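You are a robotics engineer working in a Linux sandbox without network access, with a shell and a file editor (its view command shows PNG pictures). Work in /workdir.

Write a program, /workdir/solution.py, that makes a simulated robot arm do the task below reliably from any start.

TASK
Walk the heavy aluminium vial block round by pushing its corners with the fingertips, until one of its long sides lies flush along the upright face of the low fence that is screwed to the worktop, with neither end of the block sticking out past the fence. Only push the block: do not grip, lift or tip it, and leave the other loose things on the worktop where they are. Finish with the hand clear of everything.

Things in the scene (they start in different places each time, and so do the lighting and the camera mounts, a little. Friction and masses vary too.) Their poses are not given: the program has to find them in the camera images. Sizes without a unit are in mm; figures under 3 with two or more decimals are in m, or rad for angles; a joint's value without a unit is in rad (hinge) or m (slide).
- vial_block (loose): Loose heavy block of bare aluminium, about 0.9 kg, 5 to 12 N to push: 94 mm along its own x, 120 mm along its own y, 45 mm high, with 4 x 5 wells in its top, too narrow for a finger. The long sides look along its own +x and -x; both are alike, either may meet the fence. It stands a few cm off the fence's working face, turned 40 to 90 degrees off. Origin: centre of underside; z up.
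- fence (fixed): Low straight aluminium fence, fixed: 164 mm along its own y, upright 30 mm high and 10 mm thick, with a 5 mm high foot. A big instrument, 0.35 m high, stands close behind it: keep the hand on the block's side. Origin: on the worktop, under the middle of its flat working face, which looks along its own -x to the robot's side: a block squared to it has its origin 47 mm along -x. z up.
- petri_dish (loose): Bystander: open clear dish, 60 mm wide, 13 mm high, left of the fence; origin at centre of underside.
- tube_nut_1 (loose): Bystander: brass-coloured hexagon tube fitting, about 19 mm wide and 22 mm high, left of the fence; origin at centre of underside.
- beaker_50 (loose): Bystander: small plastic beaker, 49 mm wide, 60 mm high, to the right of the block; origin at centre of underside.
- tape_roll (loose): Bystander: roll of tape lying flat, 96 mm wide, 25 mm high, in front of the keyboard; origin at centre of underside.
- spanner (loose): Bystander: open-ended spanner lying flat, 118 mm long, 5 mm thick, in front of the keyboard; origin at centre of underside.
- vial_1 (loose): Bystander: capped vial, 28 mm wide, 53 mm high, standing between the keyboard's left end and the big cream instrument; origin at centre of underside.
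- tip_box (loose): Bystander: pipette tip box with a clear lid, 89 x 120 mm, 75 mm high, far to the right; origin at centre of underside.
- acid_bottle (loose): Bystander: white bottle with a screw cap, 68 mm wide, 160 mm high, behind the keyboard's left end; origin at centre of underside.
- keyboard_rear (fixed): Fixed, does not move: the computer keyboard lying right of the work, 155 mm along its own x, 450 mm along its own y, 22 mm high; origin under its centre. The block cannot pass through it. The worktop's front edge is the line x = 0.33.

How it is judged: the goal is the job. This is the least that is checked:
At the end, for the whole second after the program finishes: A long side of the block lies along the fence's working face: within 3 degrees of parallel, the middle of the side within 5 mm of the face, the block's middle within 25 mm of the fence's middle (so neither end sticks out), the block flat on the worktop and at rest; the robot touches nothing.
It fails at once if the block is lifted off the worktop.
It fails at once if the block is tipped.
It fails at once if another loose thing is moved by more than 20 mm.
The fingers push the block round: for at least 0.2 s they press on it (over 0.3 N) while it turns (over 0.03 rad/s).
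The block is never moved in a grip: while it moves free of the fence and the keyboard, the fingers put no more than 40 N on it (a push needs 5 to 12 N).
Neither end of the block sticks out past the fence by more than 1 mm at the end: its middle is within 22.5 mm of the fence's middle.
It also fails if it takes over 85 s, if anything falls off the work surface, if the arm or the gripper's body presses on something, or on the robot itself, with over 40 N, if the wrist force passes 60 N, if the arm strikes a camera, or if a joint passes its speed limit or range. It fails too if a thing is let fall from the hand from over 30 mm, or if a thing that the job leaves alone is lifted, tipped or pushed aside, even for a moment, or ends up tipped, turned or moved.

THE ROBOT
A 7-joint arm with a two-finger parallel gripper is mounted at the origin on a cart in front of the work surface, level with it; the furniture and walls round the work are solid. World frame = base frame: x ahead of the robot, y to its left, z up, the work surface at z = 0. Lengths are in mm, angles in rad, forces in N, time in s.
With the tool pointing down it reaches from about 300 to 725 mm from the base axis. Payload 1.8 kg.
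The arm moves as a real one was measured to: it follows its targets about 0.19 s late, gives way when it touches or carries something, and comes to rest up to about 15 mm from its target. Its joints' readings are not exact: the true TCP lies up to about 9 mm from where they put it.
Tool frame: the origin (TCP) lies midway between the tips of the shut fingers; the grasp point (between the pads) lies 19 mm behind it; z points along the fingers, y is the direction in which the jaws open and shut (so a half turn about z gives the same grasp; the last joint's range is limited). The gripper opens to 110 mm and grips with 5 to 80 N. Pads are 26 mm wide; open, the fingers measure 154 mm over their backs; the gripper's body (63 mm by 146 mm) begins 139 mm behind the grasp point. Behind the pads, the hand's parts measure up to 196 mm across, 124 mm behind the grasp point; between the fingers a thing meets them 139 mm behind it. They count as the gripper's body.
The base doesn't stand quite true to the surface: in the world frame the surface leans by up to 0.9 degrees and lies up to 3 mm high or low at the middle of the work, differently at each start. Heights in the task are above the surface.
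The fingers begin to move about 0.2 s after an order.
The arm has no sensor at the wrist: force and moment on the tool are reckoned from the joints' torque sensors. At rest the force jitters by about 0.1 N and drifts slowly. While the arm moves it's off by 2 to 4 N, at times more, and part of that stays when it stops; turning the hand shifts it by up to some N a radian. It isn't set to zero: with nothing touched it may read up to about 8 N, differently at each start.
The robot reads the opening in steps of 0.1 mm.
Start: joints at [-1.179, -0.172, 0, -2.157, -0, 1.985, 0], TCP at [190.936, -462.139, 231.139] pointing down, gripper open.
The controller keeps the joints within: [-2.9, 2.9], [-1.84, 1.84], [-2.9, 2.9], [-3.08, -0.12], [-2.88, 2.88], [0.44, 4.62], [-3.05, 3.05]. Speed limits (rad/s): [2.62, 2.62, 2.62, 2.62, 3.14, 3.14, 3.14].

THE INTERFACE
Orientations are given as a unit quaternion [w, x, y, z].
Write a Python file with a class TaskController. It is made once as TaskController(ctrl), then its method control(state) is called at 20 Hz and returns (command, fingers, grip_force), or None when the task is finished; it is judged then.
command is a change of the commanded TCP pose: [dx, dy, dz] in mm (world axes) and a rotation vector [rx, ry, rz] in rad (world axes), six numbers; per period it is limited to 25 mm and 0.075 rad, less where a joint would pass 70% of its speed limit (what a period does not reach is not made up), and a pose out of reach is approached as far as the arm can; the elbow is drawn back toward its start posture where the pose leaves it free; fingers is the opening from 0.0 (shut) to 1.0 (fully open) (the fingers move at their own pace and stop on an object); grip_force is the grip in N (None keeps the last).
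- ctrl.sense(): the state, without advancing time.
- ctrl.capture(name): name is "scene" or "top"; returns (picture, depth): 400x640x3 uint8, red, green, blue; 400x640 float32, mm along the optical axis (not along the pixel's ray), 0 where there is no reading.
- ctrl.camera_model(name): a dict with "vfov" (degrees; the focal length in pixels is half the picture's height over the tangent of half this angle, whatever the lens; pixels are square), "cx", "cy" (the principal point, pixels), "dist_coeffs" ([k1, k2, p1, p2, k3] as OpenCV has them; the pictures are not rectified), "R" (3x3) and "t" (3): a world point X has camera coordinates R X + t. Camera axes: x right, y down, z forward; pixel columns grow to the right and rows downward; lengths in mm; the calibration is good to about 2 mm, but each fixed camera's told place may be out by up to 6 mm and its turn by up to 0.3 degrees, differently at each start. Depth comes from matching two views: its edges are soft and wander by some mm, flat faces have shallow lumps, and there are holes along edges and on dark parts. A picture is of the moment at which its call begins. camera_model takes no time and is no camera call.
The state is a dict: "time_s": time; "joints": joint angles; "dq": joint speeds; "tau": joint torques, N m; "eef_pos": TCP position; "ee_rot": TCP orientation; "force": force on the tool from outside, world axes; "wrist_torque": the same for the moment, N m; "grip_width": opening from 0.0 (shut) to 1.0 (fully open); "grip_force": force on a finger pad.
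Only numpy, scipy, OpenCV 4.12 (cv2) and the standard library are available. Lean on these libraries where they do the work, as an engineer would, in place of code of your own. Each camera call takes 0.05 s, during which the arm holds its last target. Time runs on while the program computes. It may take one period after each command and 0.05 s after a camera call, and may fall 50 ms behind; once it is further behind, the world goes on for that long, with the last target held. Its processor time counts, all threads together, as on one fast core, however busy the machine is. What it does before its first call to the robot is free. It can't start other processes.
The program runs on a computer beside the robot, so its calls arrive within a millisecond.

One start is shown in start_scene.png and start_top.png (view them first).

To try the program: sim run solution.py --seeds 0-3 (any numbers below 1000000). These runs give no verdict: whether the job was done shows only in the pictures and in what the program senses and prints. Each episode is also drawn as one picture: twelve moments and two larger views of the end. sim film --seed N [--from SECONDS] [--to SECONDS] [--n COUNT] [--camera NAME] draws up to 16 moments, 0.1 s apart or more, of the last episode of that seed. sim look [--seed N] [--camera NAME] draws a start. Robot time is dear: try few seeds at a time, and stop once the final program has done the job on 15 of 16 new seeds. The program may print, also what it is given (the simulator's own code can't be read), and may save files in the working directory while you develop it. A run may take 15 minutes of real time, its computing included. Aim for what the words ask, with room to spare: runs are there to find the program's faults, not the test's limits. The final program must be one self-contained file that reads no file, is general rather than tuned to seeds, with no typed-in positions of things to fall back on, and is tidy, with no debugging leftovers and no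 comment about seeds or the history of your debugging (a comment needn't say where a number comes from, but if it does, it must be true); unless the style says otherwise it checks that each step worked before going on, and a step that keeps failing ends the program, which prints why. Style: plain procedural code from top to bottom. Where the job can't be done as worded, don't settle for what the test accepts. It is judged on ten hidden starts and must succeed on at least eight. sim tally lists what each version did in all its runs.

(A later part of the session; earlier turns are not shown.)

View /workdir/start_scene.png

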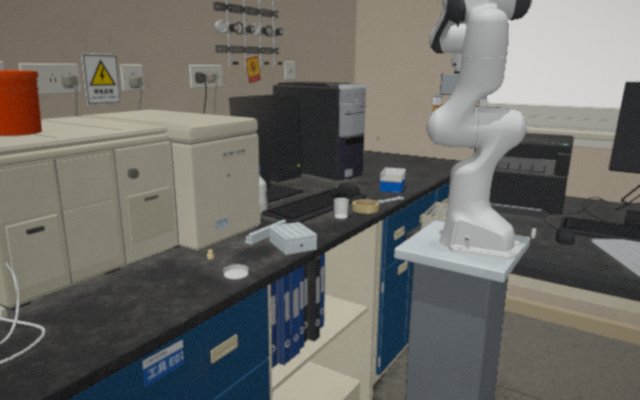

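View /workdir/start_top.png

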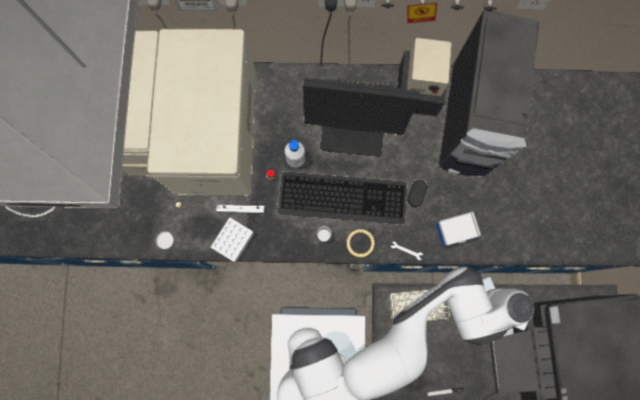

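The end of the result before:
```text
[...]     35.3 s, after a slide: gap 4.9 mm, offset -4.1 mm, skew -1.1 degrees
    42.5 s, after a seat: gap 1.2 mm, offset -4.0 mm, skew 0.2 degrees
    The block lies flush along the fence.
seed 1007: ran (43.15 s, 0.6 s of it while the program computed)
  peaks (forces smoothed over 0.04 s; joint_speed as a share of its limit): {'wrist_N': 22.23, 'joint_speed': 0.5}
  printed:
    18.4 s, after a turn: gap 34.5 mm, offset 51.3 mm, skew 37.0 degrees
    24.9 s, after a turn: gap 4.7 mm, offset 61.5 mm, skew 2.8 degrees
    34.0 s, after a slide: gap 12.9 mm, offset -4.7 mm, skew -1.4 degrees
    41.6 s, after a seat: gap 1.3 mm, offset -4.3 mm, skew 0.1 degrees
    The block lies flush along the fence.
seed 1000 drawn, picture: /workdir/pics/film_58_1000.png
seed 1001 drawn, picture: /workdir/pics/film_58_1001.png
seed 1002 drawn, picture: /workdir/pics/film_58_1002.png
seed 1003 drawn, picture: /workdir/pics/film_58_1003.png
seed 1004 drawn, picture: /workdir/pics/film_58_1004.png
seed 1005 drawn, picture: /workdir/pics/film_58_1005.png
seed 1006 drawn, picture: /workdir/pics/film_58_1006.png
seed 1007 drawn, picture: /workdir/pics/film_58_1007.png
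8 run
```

```bash
cd /workdir; sim run solution.py --seeds 1008-1015 | grep -v drawn | tee run2.txt; cat > chk.py <<'E'
import subprocess,cv2,numpy as np,glob,sys
o=[]
for s in range(1000,1016):
    p=subprocess.run(f'sim film --seed {s} --from 0 --n 2 --camera top',shell=True,capture_output=True,text=True).stdout.split()[-1]
    im=cv2.imread(p); a,b=im[:450,:600],im[:450,600:1200]
    a,b=[cv2.resize(x[180:305,115:395],None,fx=1.6,fy=1.6,interpolation=cv2.INTER_CUBIC) for x in (a,b)]
    d=np.clip(cv2.absdiff(a,b).astype(int)*3,0,255).astype(np.uint8); cv2.putText(b,str(s),(3,14),0,.5,(0,0,255))
    o.append(np.hstack([b,d]))
cv2.imwrite('o.png',np.vstack([np.hstack(o[i:i+2]) for i in range(0,16,2)]))
E
python3 chk.py
```

View /workdir/o.png

```text
seed 1008: ran (35.63 s, 0.48 s of it while the program computed)
  peaks (forces smoothed over 0.04 s; joint_speed as a share of its limit): {'wrist_N': 23.78, 'joint_speed': 0.38}
  printed:
    17.6 s, after a turn: gap 9.4 mm, offset 49.5 mm, skew 2.9 degrees
    25.9 s, after a slide: gap 15.2 mm, offset -6.9 mm, skew -1.4 degrees
    34.1 s, after a seat: gap 1.0 mm, offset -6.2 mm, skew 0.2 degrees
    The block lies flush along the fence.
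seed 1009: ran (44.68 s, 0.62 s of it while the program computed)
  peaks (forces smoothed over 0.04 s; joint_speed as a share of its limit): {'wrist_N': 21.52, 'joint_speed': 0.59}
  printed:
    18.9 s, after a turn: gap 33.8 mm, offset -20.1 mm, skew -40.6 degrees
    27.2 s, after a turn: gap 9.4 mm, offset -35.0 mm, skew -0.6 degrees
    36.0 s, after a slide: gap 8.1 mm, offset 1.7 mm, skew 0.2 degrees
    43.1 s, after a seat: gap 1.2 mm, offset 0.6 mm, skew -0.2 degrees
    The block lies flush along the fence.
seed 1010: ran (47.87 s, 0.62 s of it while the program computed)
  peaks (forces smoothed over 0.04 s; joint_speed as a share of its limit): {'wrist_N': 23.34, 'joint_speed': 0.62}
  printed:
    19.4 s, after a turn: gap 37.5 mm, offset -1.8 mm, skew -40.1 degrees
    29.0 s, after a turn: gap 14.2 mm, offset -14.6 mm, skew -3.9 degrees
    37.9 s, after a slide: gap 16.3 mm, offset 2.2 mm, skew -0.4 degrees
    46.4 s, after a seat: gap 0.5 mm, offset -0.2 mm, skew -0.0 degrees
    The block lies flush along the fence.
seed 1011: ran (37.96 s, 0.51 s of it while the program computed)
  peaks (forces smoothed over 0.04 s; joint_speed as a share of its limit): {'wrist_N': 23.66, 'joint_speed': 0.6}
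  printed:
    19.9 s, after a turn: gap 16.6 mm, offset -25.8 mm, skew 2.4 degrees
    29.2 s, after a slide: gap 14.3 mm, offset 2.1 mm, skew 0.1 degrees
    36.4 s, after a seat: gap 1.1 mm, offset 0.9 mm, skew 0.3 degrees
    The block lies flush along the fence.
seed 1012: ran (43.48 s, 0.57 s of it while the program computed)
  peaks (forces smoothed over 0.04 s; joint_speed as a share of its limit): {'wrist_N': 22.09, 'joint_speed': 0.53}
  printed:
    18.6 s, after a turn: gap 28.0 mm, offset 34.7 mm, skew 29.1 degrees
    25.7 s, after a turn: gap 4.3 mm, offset 45.2 mm, skew 0.7 degrees
    33.9 s, after a slide: gap 9.3 mm, offset -5.6 mm, skew -1.8 degrees
    42.0 s, after a seat: gap 0.5 mm, offset -5.6 mm, skew 0.1 degrees
    The block lies flush along the fence.
seed 1013: ran (52.1 s, 0.65 s of it while the program computed)
  peaks (forces smoothed over 0.04 s; joint_speed as a share of its limit): {'wrist_N': 19.95, 'joint_speed': 0.57}
  printed:
    19.9 s, after a turn: gap 46.6 mm, offset 6.9 mm, skew 66.3 degrees
    28.2 s, after a turn: gap 30.2 mm, offset 24.6 mm, skew 36.4 degrees
    34.9 s, after a turn: gap 5.1 mm, offset 34.2 mm, skew 2.7 degrees
    43.6 s, after a slide: gap 13.7 mm, offset -4.2 mm, skew -1.5 degrees
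    50.6 s, after a seat: gap 0.5 mm, offset -5.1 mm, skew 0.5 degrees
    The block lies flush along the fence.
seed 1014: ran (49.03 s, 0.57 s of it while the program computed)
  peaks (forces smoothed over 0.04 s; joint_speed as a share of its limit): {'wrist_N': 22.35, 'joint_speed': 0.61}
  printed:
    21.3 s, after a turn: gap 40.9 mm, offset -39.6 mm, skew -37.7 degrees
    28.8 s, after a turn: gap 15.8 mm, offset -52.3 mm, skew -3.2 degrees
    38.9 s, after a slide: gap 21.2 mm, offset 2.2 mm, skew -0.6 degrees
    47.5 s, after a seat: gap 0.4 mm, offset -0.6 mm, skew 0.1 degrees
    The block lies flush along the fence.
seed 1015: ran (47.93 s, 0.58 s of it while the program computed)
  peaks (forces smoothed over 0.04 s; joint_speed as a share of its limit): {'wrist_N': 21.26, 'joint_speed': 0.61}
  printed:
    19.8 s, after a turn: gap 42.1 mm, offset -38.7 mm, skew -41.3 degrees
    28.4 s, after a turn: gap 17.0 mm, offset -54.7 mm, skew -0.3 degrees
    39.0 s, after a slide: gap 16.7 mm, offset 2.9 mm, skew -0.3 degrees
    46.4 s, after a seat: gap 1.2 mm, offset 1.9 mm, skew 0.1 degrees
    The block lies flush along the fence.
8 run
```

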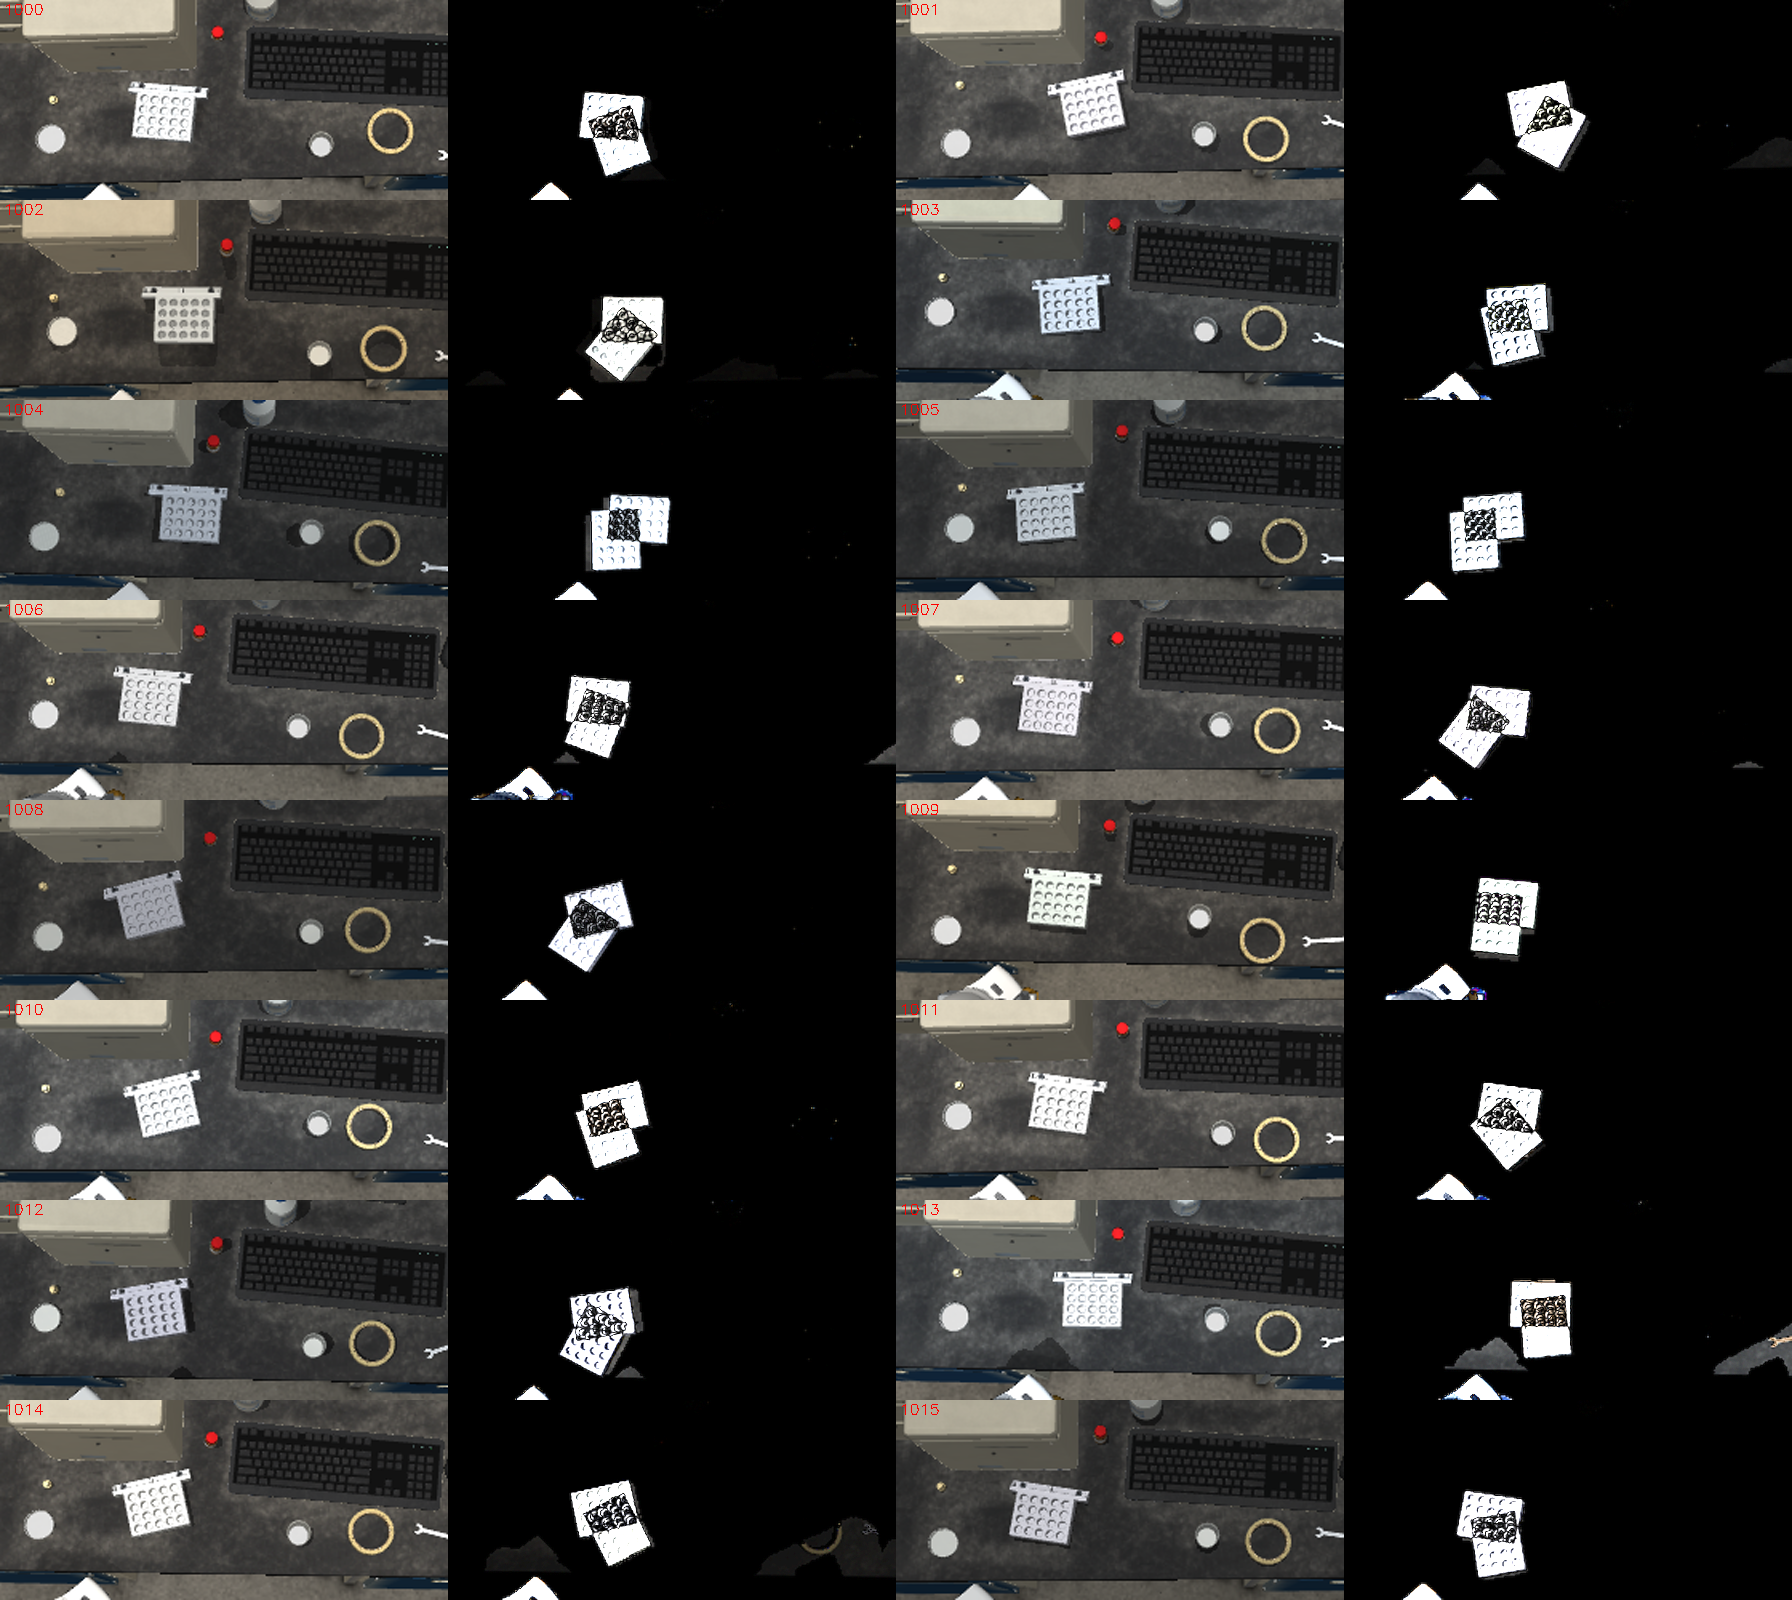

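```bash
cd /workdir; p=$(sim film --seed 1015 --from 42 --to 45.3 --n 12 --camera scene | awk '{print $NF}'); python3 -c "
import cv2,numpy as np
im=cv2.imread('$p'); print(im.shape); w=300 if im.shape[0]==675 else 400; h=w*3//4; k=1200//w
t=[im[r*h:(r+1)*h,c*w:(c+1)*w][int(h*.45):int(h*.68),int(w*.33):int(w*.6)] for r in range(im.shape[0]//h) for c in range(k)][:12]
t=[cv2.resize(np.clip(x*1.5,0,255).astype(np.uint8),(400,260),interpolation=cv2.INTER_CUBIC) for x in t]
cv2.imwrite('o.png',np.vstack([np.hstack(t[i:i+4]) for i in (0,4,8)]))"; sim tally; sed -n '1,60p;185,460p' solution.py
```

View /workdir/o.png

```text
(675, 1200, 3)
version 1, cap.py: 6 runs, on seeds 0-5; peak wrist force 0 N, highest fall 0 mm, largest shift of a thing to be left alone 0 mm
version 2, t1.py: 1 runs, on seeds 0; peak wrist force 2 N, highest fall 0 mm, largest shift of a thing to be left alone 0 mm
version 3, t2.py: 2 runs, on seeds 0-1; peak wrist force 34 N, highest fall 3 mm, largest shift of a thing to be left alone 0 mm
version 4, cap.py: 30 runs, on seeds 6-35; peak wrist force 0 N, highest fall 0 mm, largest shift of a thing to be left alone 0 mm
version 5, dbg.py: 4 runs, on seeds 0-1,20-21; peak wrist force 61 N, highest fall 0 mm, largest shift of a thing to be left alone 0 mm
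version 6, dbg2.py: 1 runs, on seeds 1; peak wrist force 61 N, highest fall 0 mm, largest shift of a thing to be left alone 0 mm
version 7, dbg.py: 3 runs, on seeds 1,21,35; peak wrist force 25 N, highest fall 0 mm, largest shift of a thing to be left alone 0 mm
version 8, dbg2.py: 3 runs, on seeds 13,25,33; peak wrist force 23 N, highest fall 0 mm, largest shift of a thing to be left alone 0 mm
version 9, solution.py as it stands: 16 runs, on seeds 1000-1015; peak wrist force 24 N, highest fall 0 mm, largest shift of a thing to be left alone 0 mm
"""Walk the vial block round with the fingertips and square it against the fence.

The arm hides the block from the top camera while it pushes, so the job goes in rounds:
look, make one push, draw back, look again. The pushes are
  turn   shut fingertips at the near corner of a long side swing the block round,
  slide  parted fingertips on a short side bring it to the middle of the fence,
  seat   parted fingertips at both corners of the near long side press it home.

Lengths are in mm, angles in rad. A pose is [x, y, angle] and a hand target is
[x, y, z, heading], the heading being the direction in which the fingertips push.
"""
from types import SimpleNamespace

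import cv2
import numpy as np
from scipy.ndimage import map_coordinates
from scipy.optimize import least_squares
from scipy.spatial import cKDTree
from scipy.spatial.transform import Rotation

# The things
BLOCK_HALF = np.array([47.0, 60.0])
BLOCK_HEIGHT = 45.0
FENCE_HALF = np.array([10.0, 82.0])  # upright and foot together, as seen from above
FENCE_HEIGHT = 30.0
WORKTOP_EDGE = 330.0
LOW_THINGS_HEIGHT = 22.0  # keyboard, tube nut and dish
GYRATION = 42.0  # a push at lever d turns the block about a point GYRATION**2 / d from its middle

# The robot
PERIOD = 0.05
LAG_PERIODS = 4
REACH = 725.0
FULL_OPENING = 110.0
TIP_HALF_WIDTH = 13.0
GRIP_FORCE = 40.0

# The way of working
CELL = 2.0  # resolution of the plan views
TRAVEL_HEIGHT = 85.0
PUSH_HEIGHT = 17.0
RAISED_PUSH_HEIGHT = LOW_THINGS_HEIGHT + 7  # for when a low thing lies under the fingers' path
PUSH_FORCE_LIMIT = 20.0
TOUCH_FORCE = 4.0
TOUCH_SPEED = 6.0  # the arm is stiff along the fingers, so it must meet the worktop slowly
MAX_TURN = np.radians(48)  # in one push
MAX_HEADING = np.radians(118)
ROUGHLY_SQUARE = np.radians(12)
SQUARE = np.radians(1.5)
FLUSH = 2.5
CENTRED_BEFORE_SEATING = 11.0
CENTRED = 15.0
TRIES = 3
LAST_PUSH_TIME = 72.0


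class Failure(Exception):
    """A step did not work, and the job cannot go on."""




def find_fence(ctrl):
    """The pose of the fence's outline, its x axis pointing away from the robot."""
    for _ in range(TRIES):
        view = plan_view(ctrl, FENCE_HEIGHT, (WORKTOP_EDGE, -REACH), (REACH, REACH))
        guess = match_rectangle(view, metal_evidence(view, FENCE_HEIGHT), FENCE_HALF, np.radians(range(-45, 46, 3)))
        fence = fit_edges(view, guess, FENCE_HALF)
        if fence is not None:
            return fence
    raise Failure("the fence cannot be made out in the top camera's picture")


def find_block(ctrl, fence):
    for _ in range(TRIES):
        view = plan_view(ctrl, BLOCK_HEIGHT, fence[:2] - [270, 250], fence[:2] + [60, 250])
        evidence = metal_evidence(view, BLOCK_HEIGHT)
        evidence[outside(fence, FENCE_HALF, view.xy) < 2] = 0
        guess = match_rectangle(view, evidence, BLOCK_HALF, np.radians(range(-90, 90, 4)))
        block = fit_edges(view, guess, BLOCK_HALF, fence)
        if block is not None:
            return block
    raise Failure("the block cannot be made out in the top camera's picture")


def find_obstacles(ctrl, fence, block):
    """Points on the other things round the work, and the places of the bright ones among them.

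    Depth is too coarse to measure the low things, so they are all given the same height.
    """
    view = plan_view(ctrl, 10.0, (WORKTOP_EDGE + 10, fence[1] - 330), (fence[0] + 220, fence[1] + 270))
    z = view.points[..., 2]
    worktop = np.abs(z) < 15
    relief = cv2.medianBlur(np.nan_to_num(z - np.median(z[worktop])).astype(np.float32), 5)
    bright = view.grey > 2 * np.percentile(view.grey[worktop], 75)
    xy = view.points[..., :2]
    others = (outside(block, BLOCK_HALF, xy) > 24) & (outside(fence, FENCE_HALF, xy) > 16)
    points = np.dstack([xy, np.where(relief > 35, z, LOW_THINGS_HEIGHT)])
    return SimpleNamespace(points=points[others & (bright | (relief > 15))],
                           bystanders=xy[others & bright & (relief < BLOCK_HEIGHT)])


# ---------------------------------------------------------------- planning

def attitude(target):
    """Jaws across the heading, and the hand leaning back so that the very tips touch first.
    Further in from the worktop's edge it also leans away from what stands behind the fence."""
    ahead = unit(target[3])
    lean = 0.18 * ahead + [np.interp(target[0] - WORKTOP_EDGE, [60, 140], [0, 0.16]), 0]
    z = np.r_[lean, -1]
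    y = np.cross(z, np.r_[ahead, 0])
    y, z = y / np.linalg.norm(y), z / np.linalg.norm(z)
    return Rotation.from_matrix(np.column_stack([np.cross(y, z), y, z]))


def tip_drop(target, opening):
    """How far the lowest corner of the fingertips lies below the TCP."""
    return np.abs(attitude(target).as_matrix()[2, :2]) @ [TIP_HALF_WIDTH, opening / 2]


def make_push(name, poses, side, lever, opening, height, speed, overrun=0.0):
    """A push that takes the block through the poses.

    side is the direction of the push in the block's frame, lever the place of the hand along
    that side and height that of the fingertips above the worktop. A push with an overrun aims
    that far past the last pose, and is meant to end on the force limit.
    """
    depth = np.abs(unit(side)) @ BLOCK_HALF + TIP_HALF_WIDTH
    contact = rot(side) @ [-depth, lever]
    path = np.array([[*to_world(pose, contact), height, pose[2] + side] for pose in poses])
    path[:, 2] += max(tip_drop(target, opening) for target in path)
    return SimpleNamespace(name=name, poses=poses, path=path, side=side, depth=depth,
                           opening=opening, speed=speed, overrun=overrun)


def turn_pushes(block, fence, spread):
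    """Corner pushes for either way round, best first. spread is the covariance of the hand's aim."""
    skew = misplacement(block, fence)[2]
    options = []
    for turn in (-skew, np.copysign(np.pi, skew) - skew):
        start = np.r_[block[:2], fence[2] - turn]
        if abs(start[2]) > MAX_HEADING:
            continue
        along_side = unit(start[2] + np.pi / 2)
        lever = -np.copysign(BLOCK_HALF[1] - 14 - np.sqrt(along_side @ spread @ along_side), turn)
        pivot = to_world(start, [0, -GYRATION ** 2 / lever])
        angles = np.linspace(0, turn / np.ceil(abs(turn) / MAX_TURN), 12)
        poses = [np.r_[pivot + rot(a) @ (start[:2] - pivot), start[2] + a] for a in angles]
        final_offset = to_local(fence, pivot + rot(turn) @ (start[:2] - pivot))[1]
        options.append((abs(final_offset) + 25 * abs(turn), poses, lever))
    return [make_push("turn", poses, side=0.0, lever=lever, opening=0.0, height=height, speed=45.0)
            for _, poses, lever in sorted(options, key=lambda option: option[0])
            for height in (PUSH_HEIGHT, RAISED_PUSH_HEIGHT)]


def possible_pushes(block, fence, spread):
    """The pushes that would bring the block nearer to its place, best first."""
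    gap, offset, skew = misplacement(block, fence)
    if abs(skew) > ROUGHLY_SQUARE:
        return turn_pushes(block, fence, spread)
    squared = np.r_[block[:2], fence[2]]
    if abs(offset) > CENTRED_BEFORE_SEATING:
        poses = np.linspace(squared, np.r_[to_world(squared, [0, -offset]), fence[2]], 12)
        side = -np.copysign(np.pi / 2, offset)
        return [make_push("slide", poses, side=side, lever=0.0, opening=opening, height=height, speed=45.0)
                for opening, height in ((44.0, PUSH_HEIGHT), (26.0, RAISED_PUSH_HEIGHT))]
    poses = np.linspace(squared, np.r_[to_world(squared, [max(gap, 1.0), 0]), fence[2]], 3)
    return [make_push("seat", poses, side=0.0, lever=0.0, opening=76.0, height=height, speed=30.0, overrun=25.0)
            for height in (PUSH_HEIGHT, RAISED_PUSH_HEIGHT)]


def is_clear(push, obstacles):
    """Whether the block misses the bystanders, and the hand everything, all along a push."""
    hand_boxes = [((0, 0, -70), (TIP_HALF_WIDTH + 8, push.opening / 2 + 18, 70)),  # fingers: middle, half size
                  ((0, 0, -185), (32, 75, 45)),  # gripper body
                  ((20, -15, -290), (70, 65, 60))]  # wrist, with the stub on its last link
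    approach = push.path[0] - np.r_[30 * unit(push.path[0, 3]), 0, 0]
    hits = [np.sum(outside(pose, BLOCK_HALF, obstacles.bystanders) < 0) for pose in push.poses]
    for target in [approach, *push.path]:
        in_hand = attitude(target).inv().apply(obstacles.points - target[:3])
        hits += [np.sum(np.all(np.abs(in_hand - middle) < half, axis=1)) for middle, half in hand_boxes]
    return max(hits) < 8  # a few stray depth points do not count


# ---------------------------------------------------------------- moving

def make_arm(state):
    """What the program keeps about the arm.

    targets are the hand targets so far, trim is added to them to make up for the arm's give, and
    aim takes a place as the camera sees it to the TCP reading there, with covariance spread in x, y.
    """
    rotation = Rotation.from_quat(state["ee_rot"], scalar_first=True)
    x_axis = rotation.as_matrix()[:, 0]
    here = np.r_[state["eef_pos"], np.arctan2(x_axis[1], x_axis[0])]
    return SimpleNamespace(state=state, position=here[:3].copy(), rotation=rotation, opening=0.0,
                           targets=[here] * LAG_PERIODS, trim=np.zeros(3),
                           aim=np.zeros(4), spread=7.0 ** 2 * np.eye(2))


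def tracking_error(arm):
    return arm.targets[-LAG_PERIODS][:3] - arm.state["eef_pos"]


def command(arm, target, trim_axes=(0, 0, 0)):
    """One period's order to go to the target, integrating the tracking error on the given axes."""
    arm.trim = np.clip(arm.trim + 0.12 * capped(tracking_error(arm) * trim_axes, 6), -35, 35)
    arm.targets.append(target)
    shift = capped(target[:3] + arm.trim - arm.position, 20)
    turn = capped((attitude(target) * arm.rotation.inv()).as_rotvec(), 0.065)
    arm.position = arm.position + shift
    arm.rotation = Rotation.from_rotvec(turn) * arm.rotation
    return np.r_[shift, turn], arm.opening / FULL_OPENING, GRIP_FORCE


def wait(arm, seconds):
    for _ in range(round(seconds / PERIOD)):
        yield command(arm, arm.targets[-1])


def move(arm, goal, speed=200.0):
    """Go smoothly to the goal, along an arc about the base so that the wrist keeps away from it."""
    start, end = [np.r_[np.hypot(t[0], t[1]), np.arctan2(t[1], t[0]), t[2:]] for t in (arm.targets[-1], goal)]
    swing, twist = (end - start)[[1, 3]]
    duration = max(0.4, np.linalg.norm((goal - arm.targets[-1])[:3]) / speed, abs(twist) / 0.8, abs(twist - swing))
    for share in np.linspace(0, 1, int(duration / PERIOD) + 2)[1:]:
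        radius, bearing, z, heading = start + (end - start) * share ** 2 * (3 - 2 * share)
        yield command(arm, np.r_[radius * unit(bearing), z, heading])


def settle(arm, tolerance, timeout=1.5):
    """Hold the target until the TCP is there; returns whether it got there."""
    yield from wait(arm, LAG_PERIODS * PERIOD)
    for _ in range(round(timeout / PERIOD)):
        if np.abs(tracking_error(arm)).max() < tolerance:
            return True
        yield command(arm, arm.targets[-1], (1, 1, 1))
    return False


def rise(arm):
    x, y, _, heading = arm.targets[-1]
    yield from move(arm, np.array([x, y, TRAVEL_HEIGHT, heading]), 130.0)


def feel_worktop(arm, block, obstacles):
    """Swing over to a bare spot beside the block and touch it, to learn the worktop's height."""
    spots = np.column_stack([np.full(81, WORKTOP_EDGE + 55), block[1] + np.linspace(-200, 200, 81)])
    room = np.minimum(cKDTree(obstacles.points[:, :2]).query(spots)[0], outside(block, BLOCK_HALF, spots))
    spot = spots[np.argmax(np.minimum(room, 60) - 0.01 * np.abs(spots[:, 1] - block[1]))]
    yield from move(arm, np.r_[spot, arm.targets[-1][2], 0], 260.0)
    yield from move(arm, np.r_[spot, 45, 0])
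    z = 21.0
    yield from move(arm, np.r_[spot, z, 0], 35.0)
    yield from wait(arm, 0.4)
    idle_force = arm.state["force"][2]
    pressing = 0
    while pressing < 3:
        if arm.state["force"][2] - idle_force > TOUCH_FORCE:
            pressing += 1
        else:
            pressing, z = 0, z - TOUCH_SPEED * PERIOD
        if z < -25:
            raise Failure("the fingertips did not meet the worktop where it should be")
        yield command(arm, np.r_[spot, z, 0])
    arm.aim[2] = arm.state["eef_pos"][2] - tip_drop(arm.targets[-1], 0.0)
    yield from rise(arm)


def lower_beside_block(arm, push):
    """Bring the fingertips down a little short of the place where the push begins."""
    start = push.path[0] + arm.aim
    ahead = unit(start[3])
    standoff = 14 + 2.5 * np.sqrt(ahead @ arm.spread @ ahead) + push.opening / 2 * np.sin(ROUGHLY_SQUARE)
    arm.opening = push.opening
    for attempt in range(TRIES):
        goal = start - np.r_[(standoff + 12 * attempt) * ahead, 0, 0]
        yield from move(arm, np.r_[goal[:2], TRAVEL_HEIGHT, goal[3]])
        yield from settle(arm, 6.0)
        trim = arm.trim
        yield from move(arm, goal, 80.0)
        yield from settle(arm, 3.0, 1.0)
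        if abs(tracking_error(arm)[2]) < 8:
            return
        arm.trim = trim
        yield from rise(arm)
    raise Failure("the fingertips cannot get down beside the block")


def follow(arm, push):
    """Drive the fingertips along a push, to its end or to the force limit."""
    path = np.vstack([arm.targets[-1], push.path + arm.aim])
    path[-1, :2] += push.overrun * unit(path[-1, 3])
    lengths = np.r_[0, np.cumsum(np.linalg.norm(np.diff(path[:, :2], axis=0), axis=1))]
    idle_force = arm.state["force"].copy()
    for travel in np.arange(0, lengths[-1] + 2.0 * push.speed, push.speed * PERIOD):
        target = np.array([np.interp(travel, lengths, column) for column in path.T])
        yield command(arm, target, (1, 1, 0))
        force = np.linalg.norm((arm.state["force"] - idle_force)[:2])
        short_by = (path[-1, :2] - arm.state["eef_pos"][:2]) @ unit(path[-1, 3])
        if force > PUSH_FORCE_LIMIT or (travel > lengths[-1] and short_by < 1.5):
            return


def back_off(arm, free_trim):
    """Let go of the block level with the worktop: fingers that rose while pressing would tip it."""
    tip = arm.state["eef_pos"][:2].copy()
    _, _, z, heading = arm.targets[-1]
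    arm.trim = free_trim
    arm.targets.append(np.r_[tip, z, heading])
    for distance in (26, 36, 46):
        yield from move(arm, np.r_[tip - distance * unit(heading), z, heading])
        yield from wait(arm, 0.25)
        if (tip - arm.state["eef_pos"][:2]) @ unit(heading) > 10:
            return
    raise Failure("the fingertips do not come away from the block")


def correct_aim(arm, push, tip, block):
    """The fingertips ended the push on the block's side: a Kalman update of the aim from that."""
    expected = push.poses[-1][2]
    heading = expected + (block[2] - expected + np.pi / 2) % np.pi - np.pi / 2 + push.side
    depth, lever = to_local(np.r_[block[:2], heading], tip - arm.aim[:2])
    surprise = depth + push.depth
    normal = unit(heading)
    variance = normal @ arm.spread @ normal + 2.0 ** 2
    if abs(surprise) < 3.5 * np.sqrt(variance) and abs(lever) < BLOCK_HALF[1] + 5:
        gain = arm.spread @ normal / variance
        arm.aim[:2] += gain * surprise
        arm.spread = arm.spread - np.outer(gain, normal @ arm.spread) + np.eye(2)


# ---------------------------------------------------------------- the job

def square_block(ctrl, arm):
    fence = find_fence(ctrl)
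```

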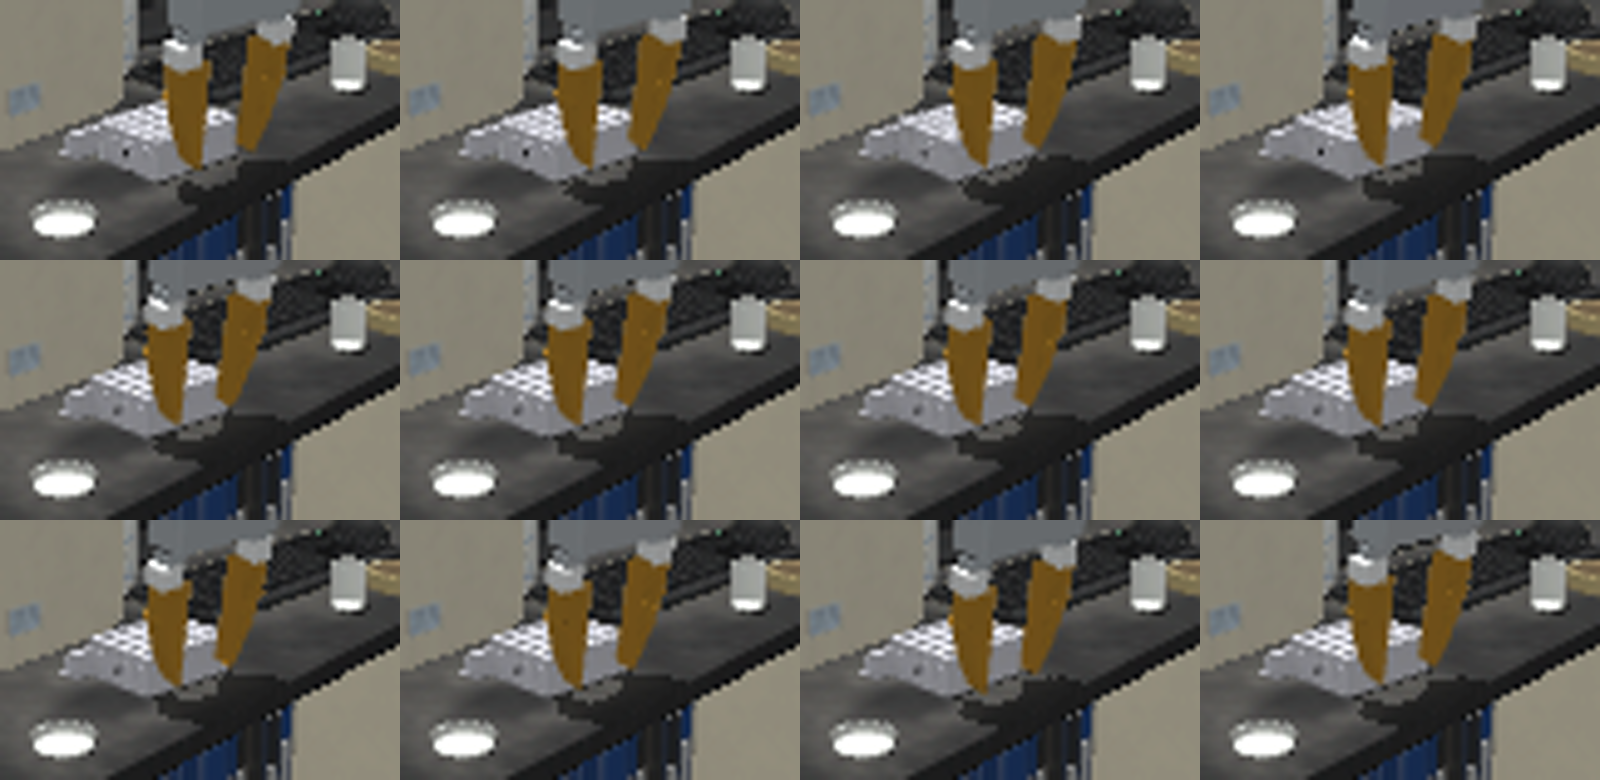

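```bash
cd /workdir; mkdir -p dev; for f in *.py *.txt o.png o2.png topA.png topB.png sceneA.png sceneB.png data; do [ "$f" != solution.py ] && mv "$f" dev/; done; rm -rf __pycache__; ls; sim tally | tail -1
```

```text
dev
pics
solution.py
start_scene.png
start_top.png
version 9, solution.py as it stands: 16 runs, on seeds 1000-1015; peak wrist force 24 N, highest fall 0 mm, largest shift of a thing to be left alone 0 mm
```

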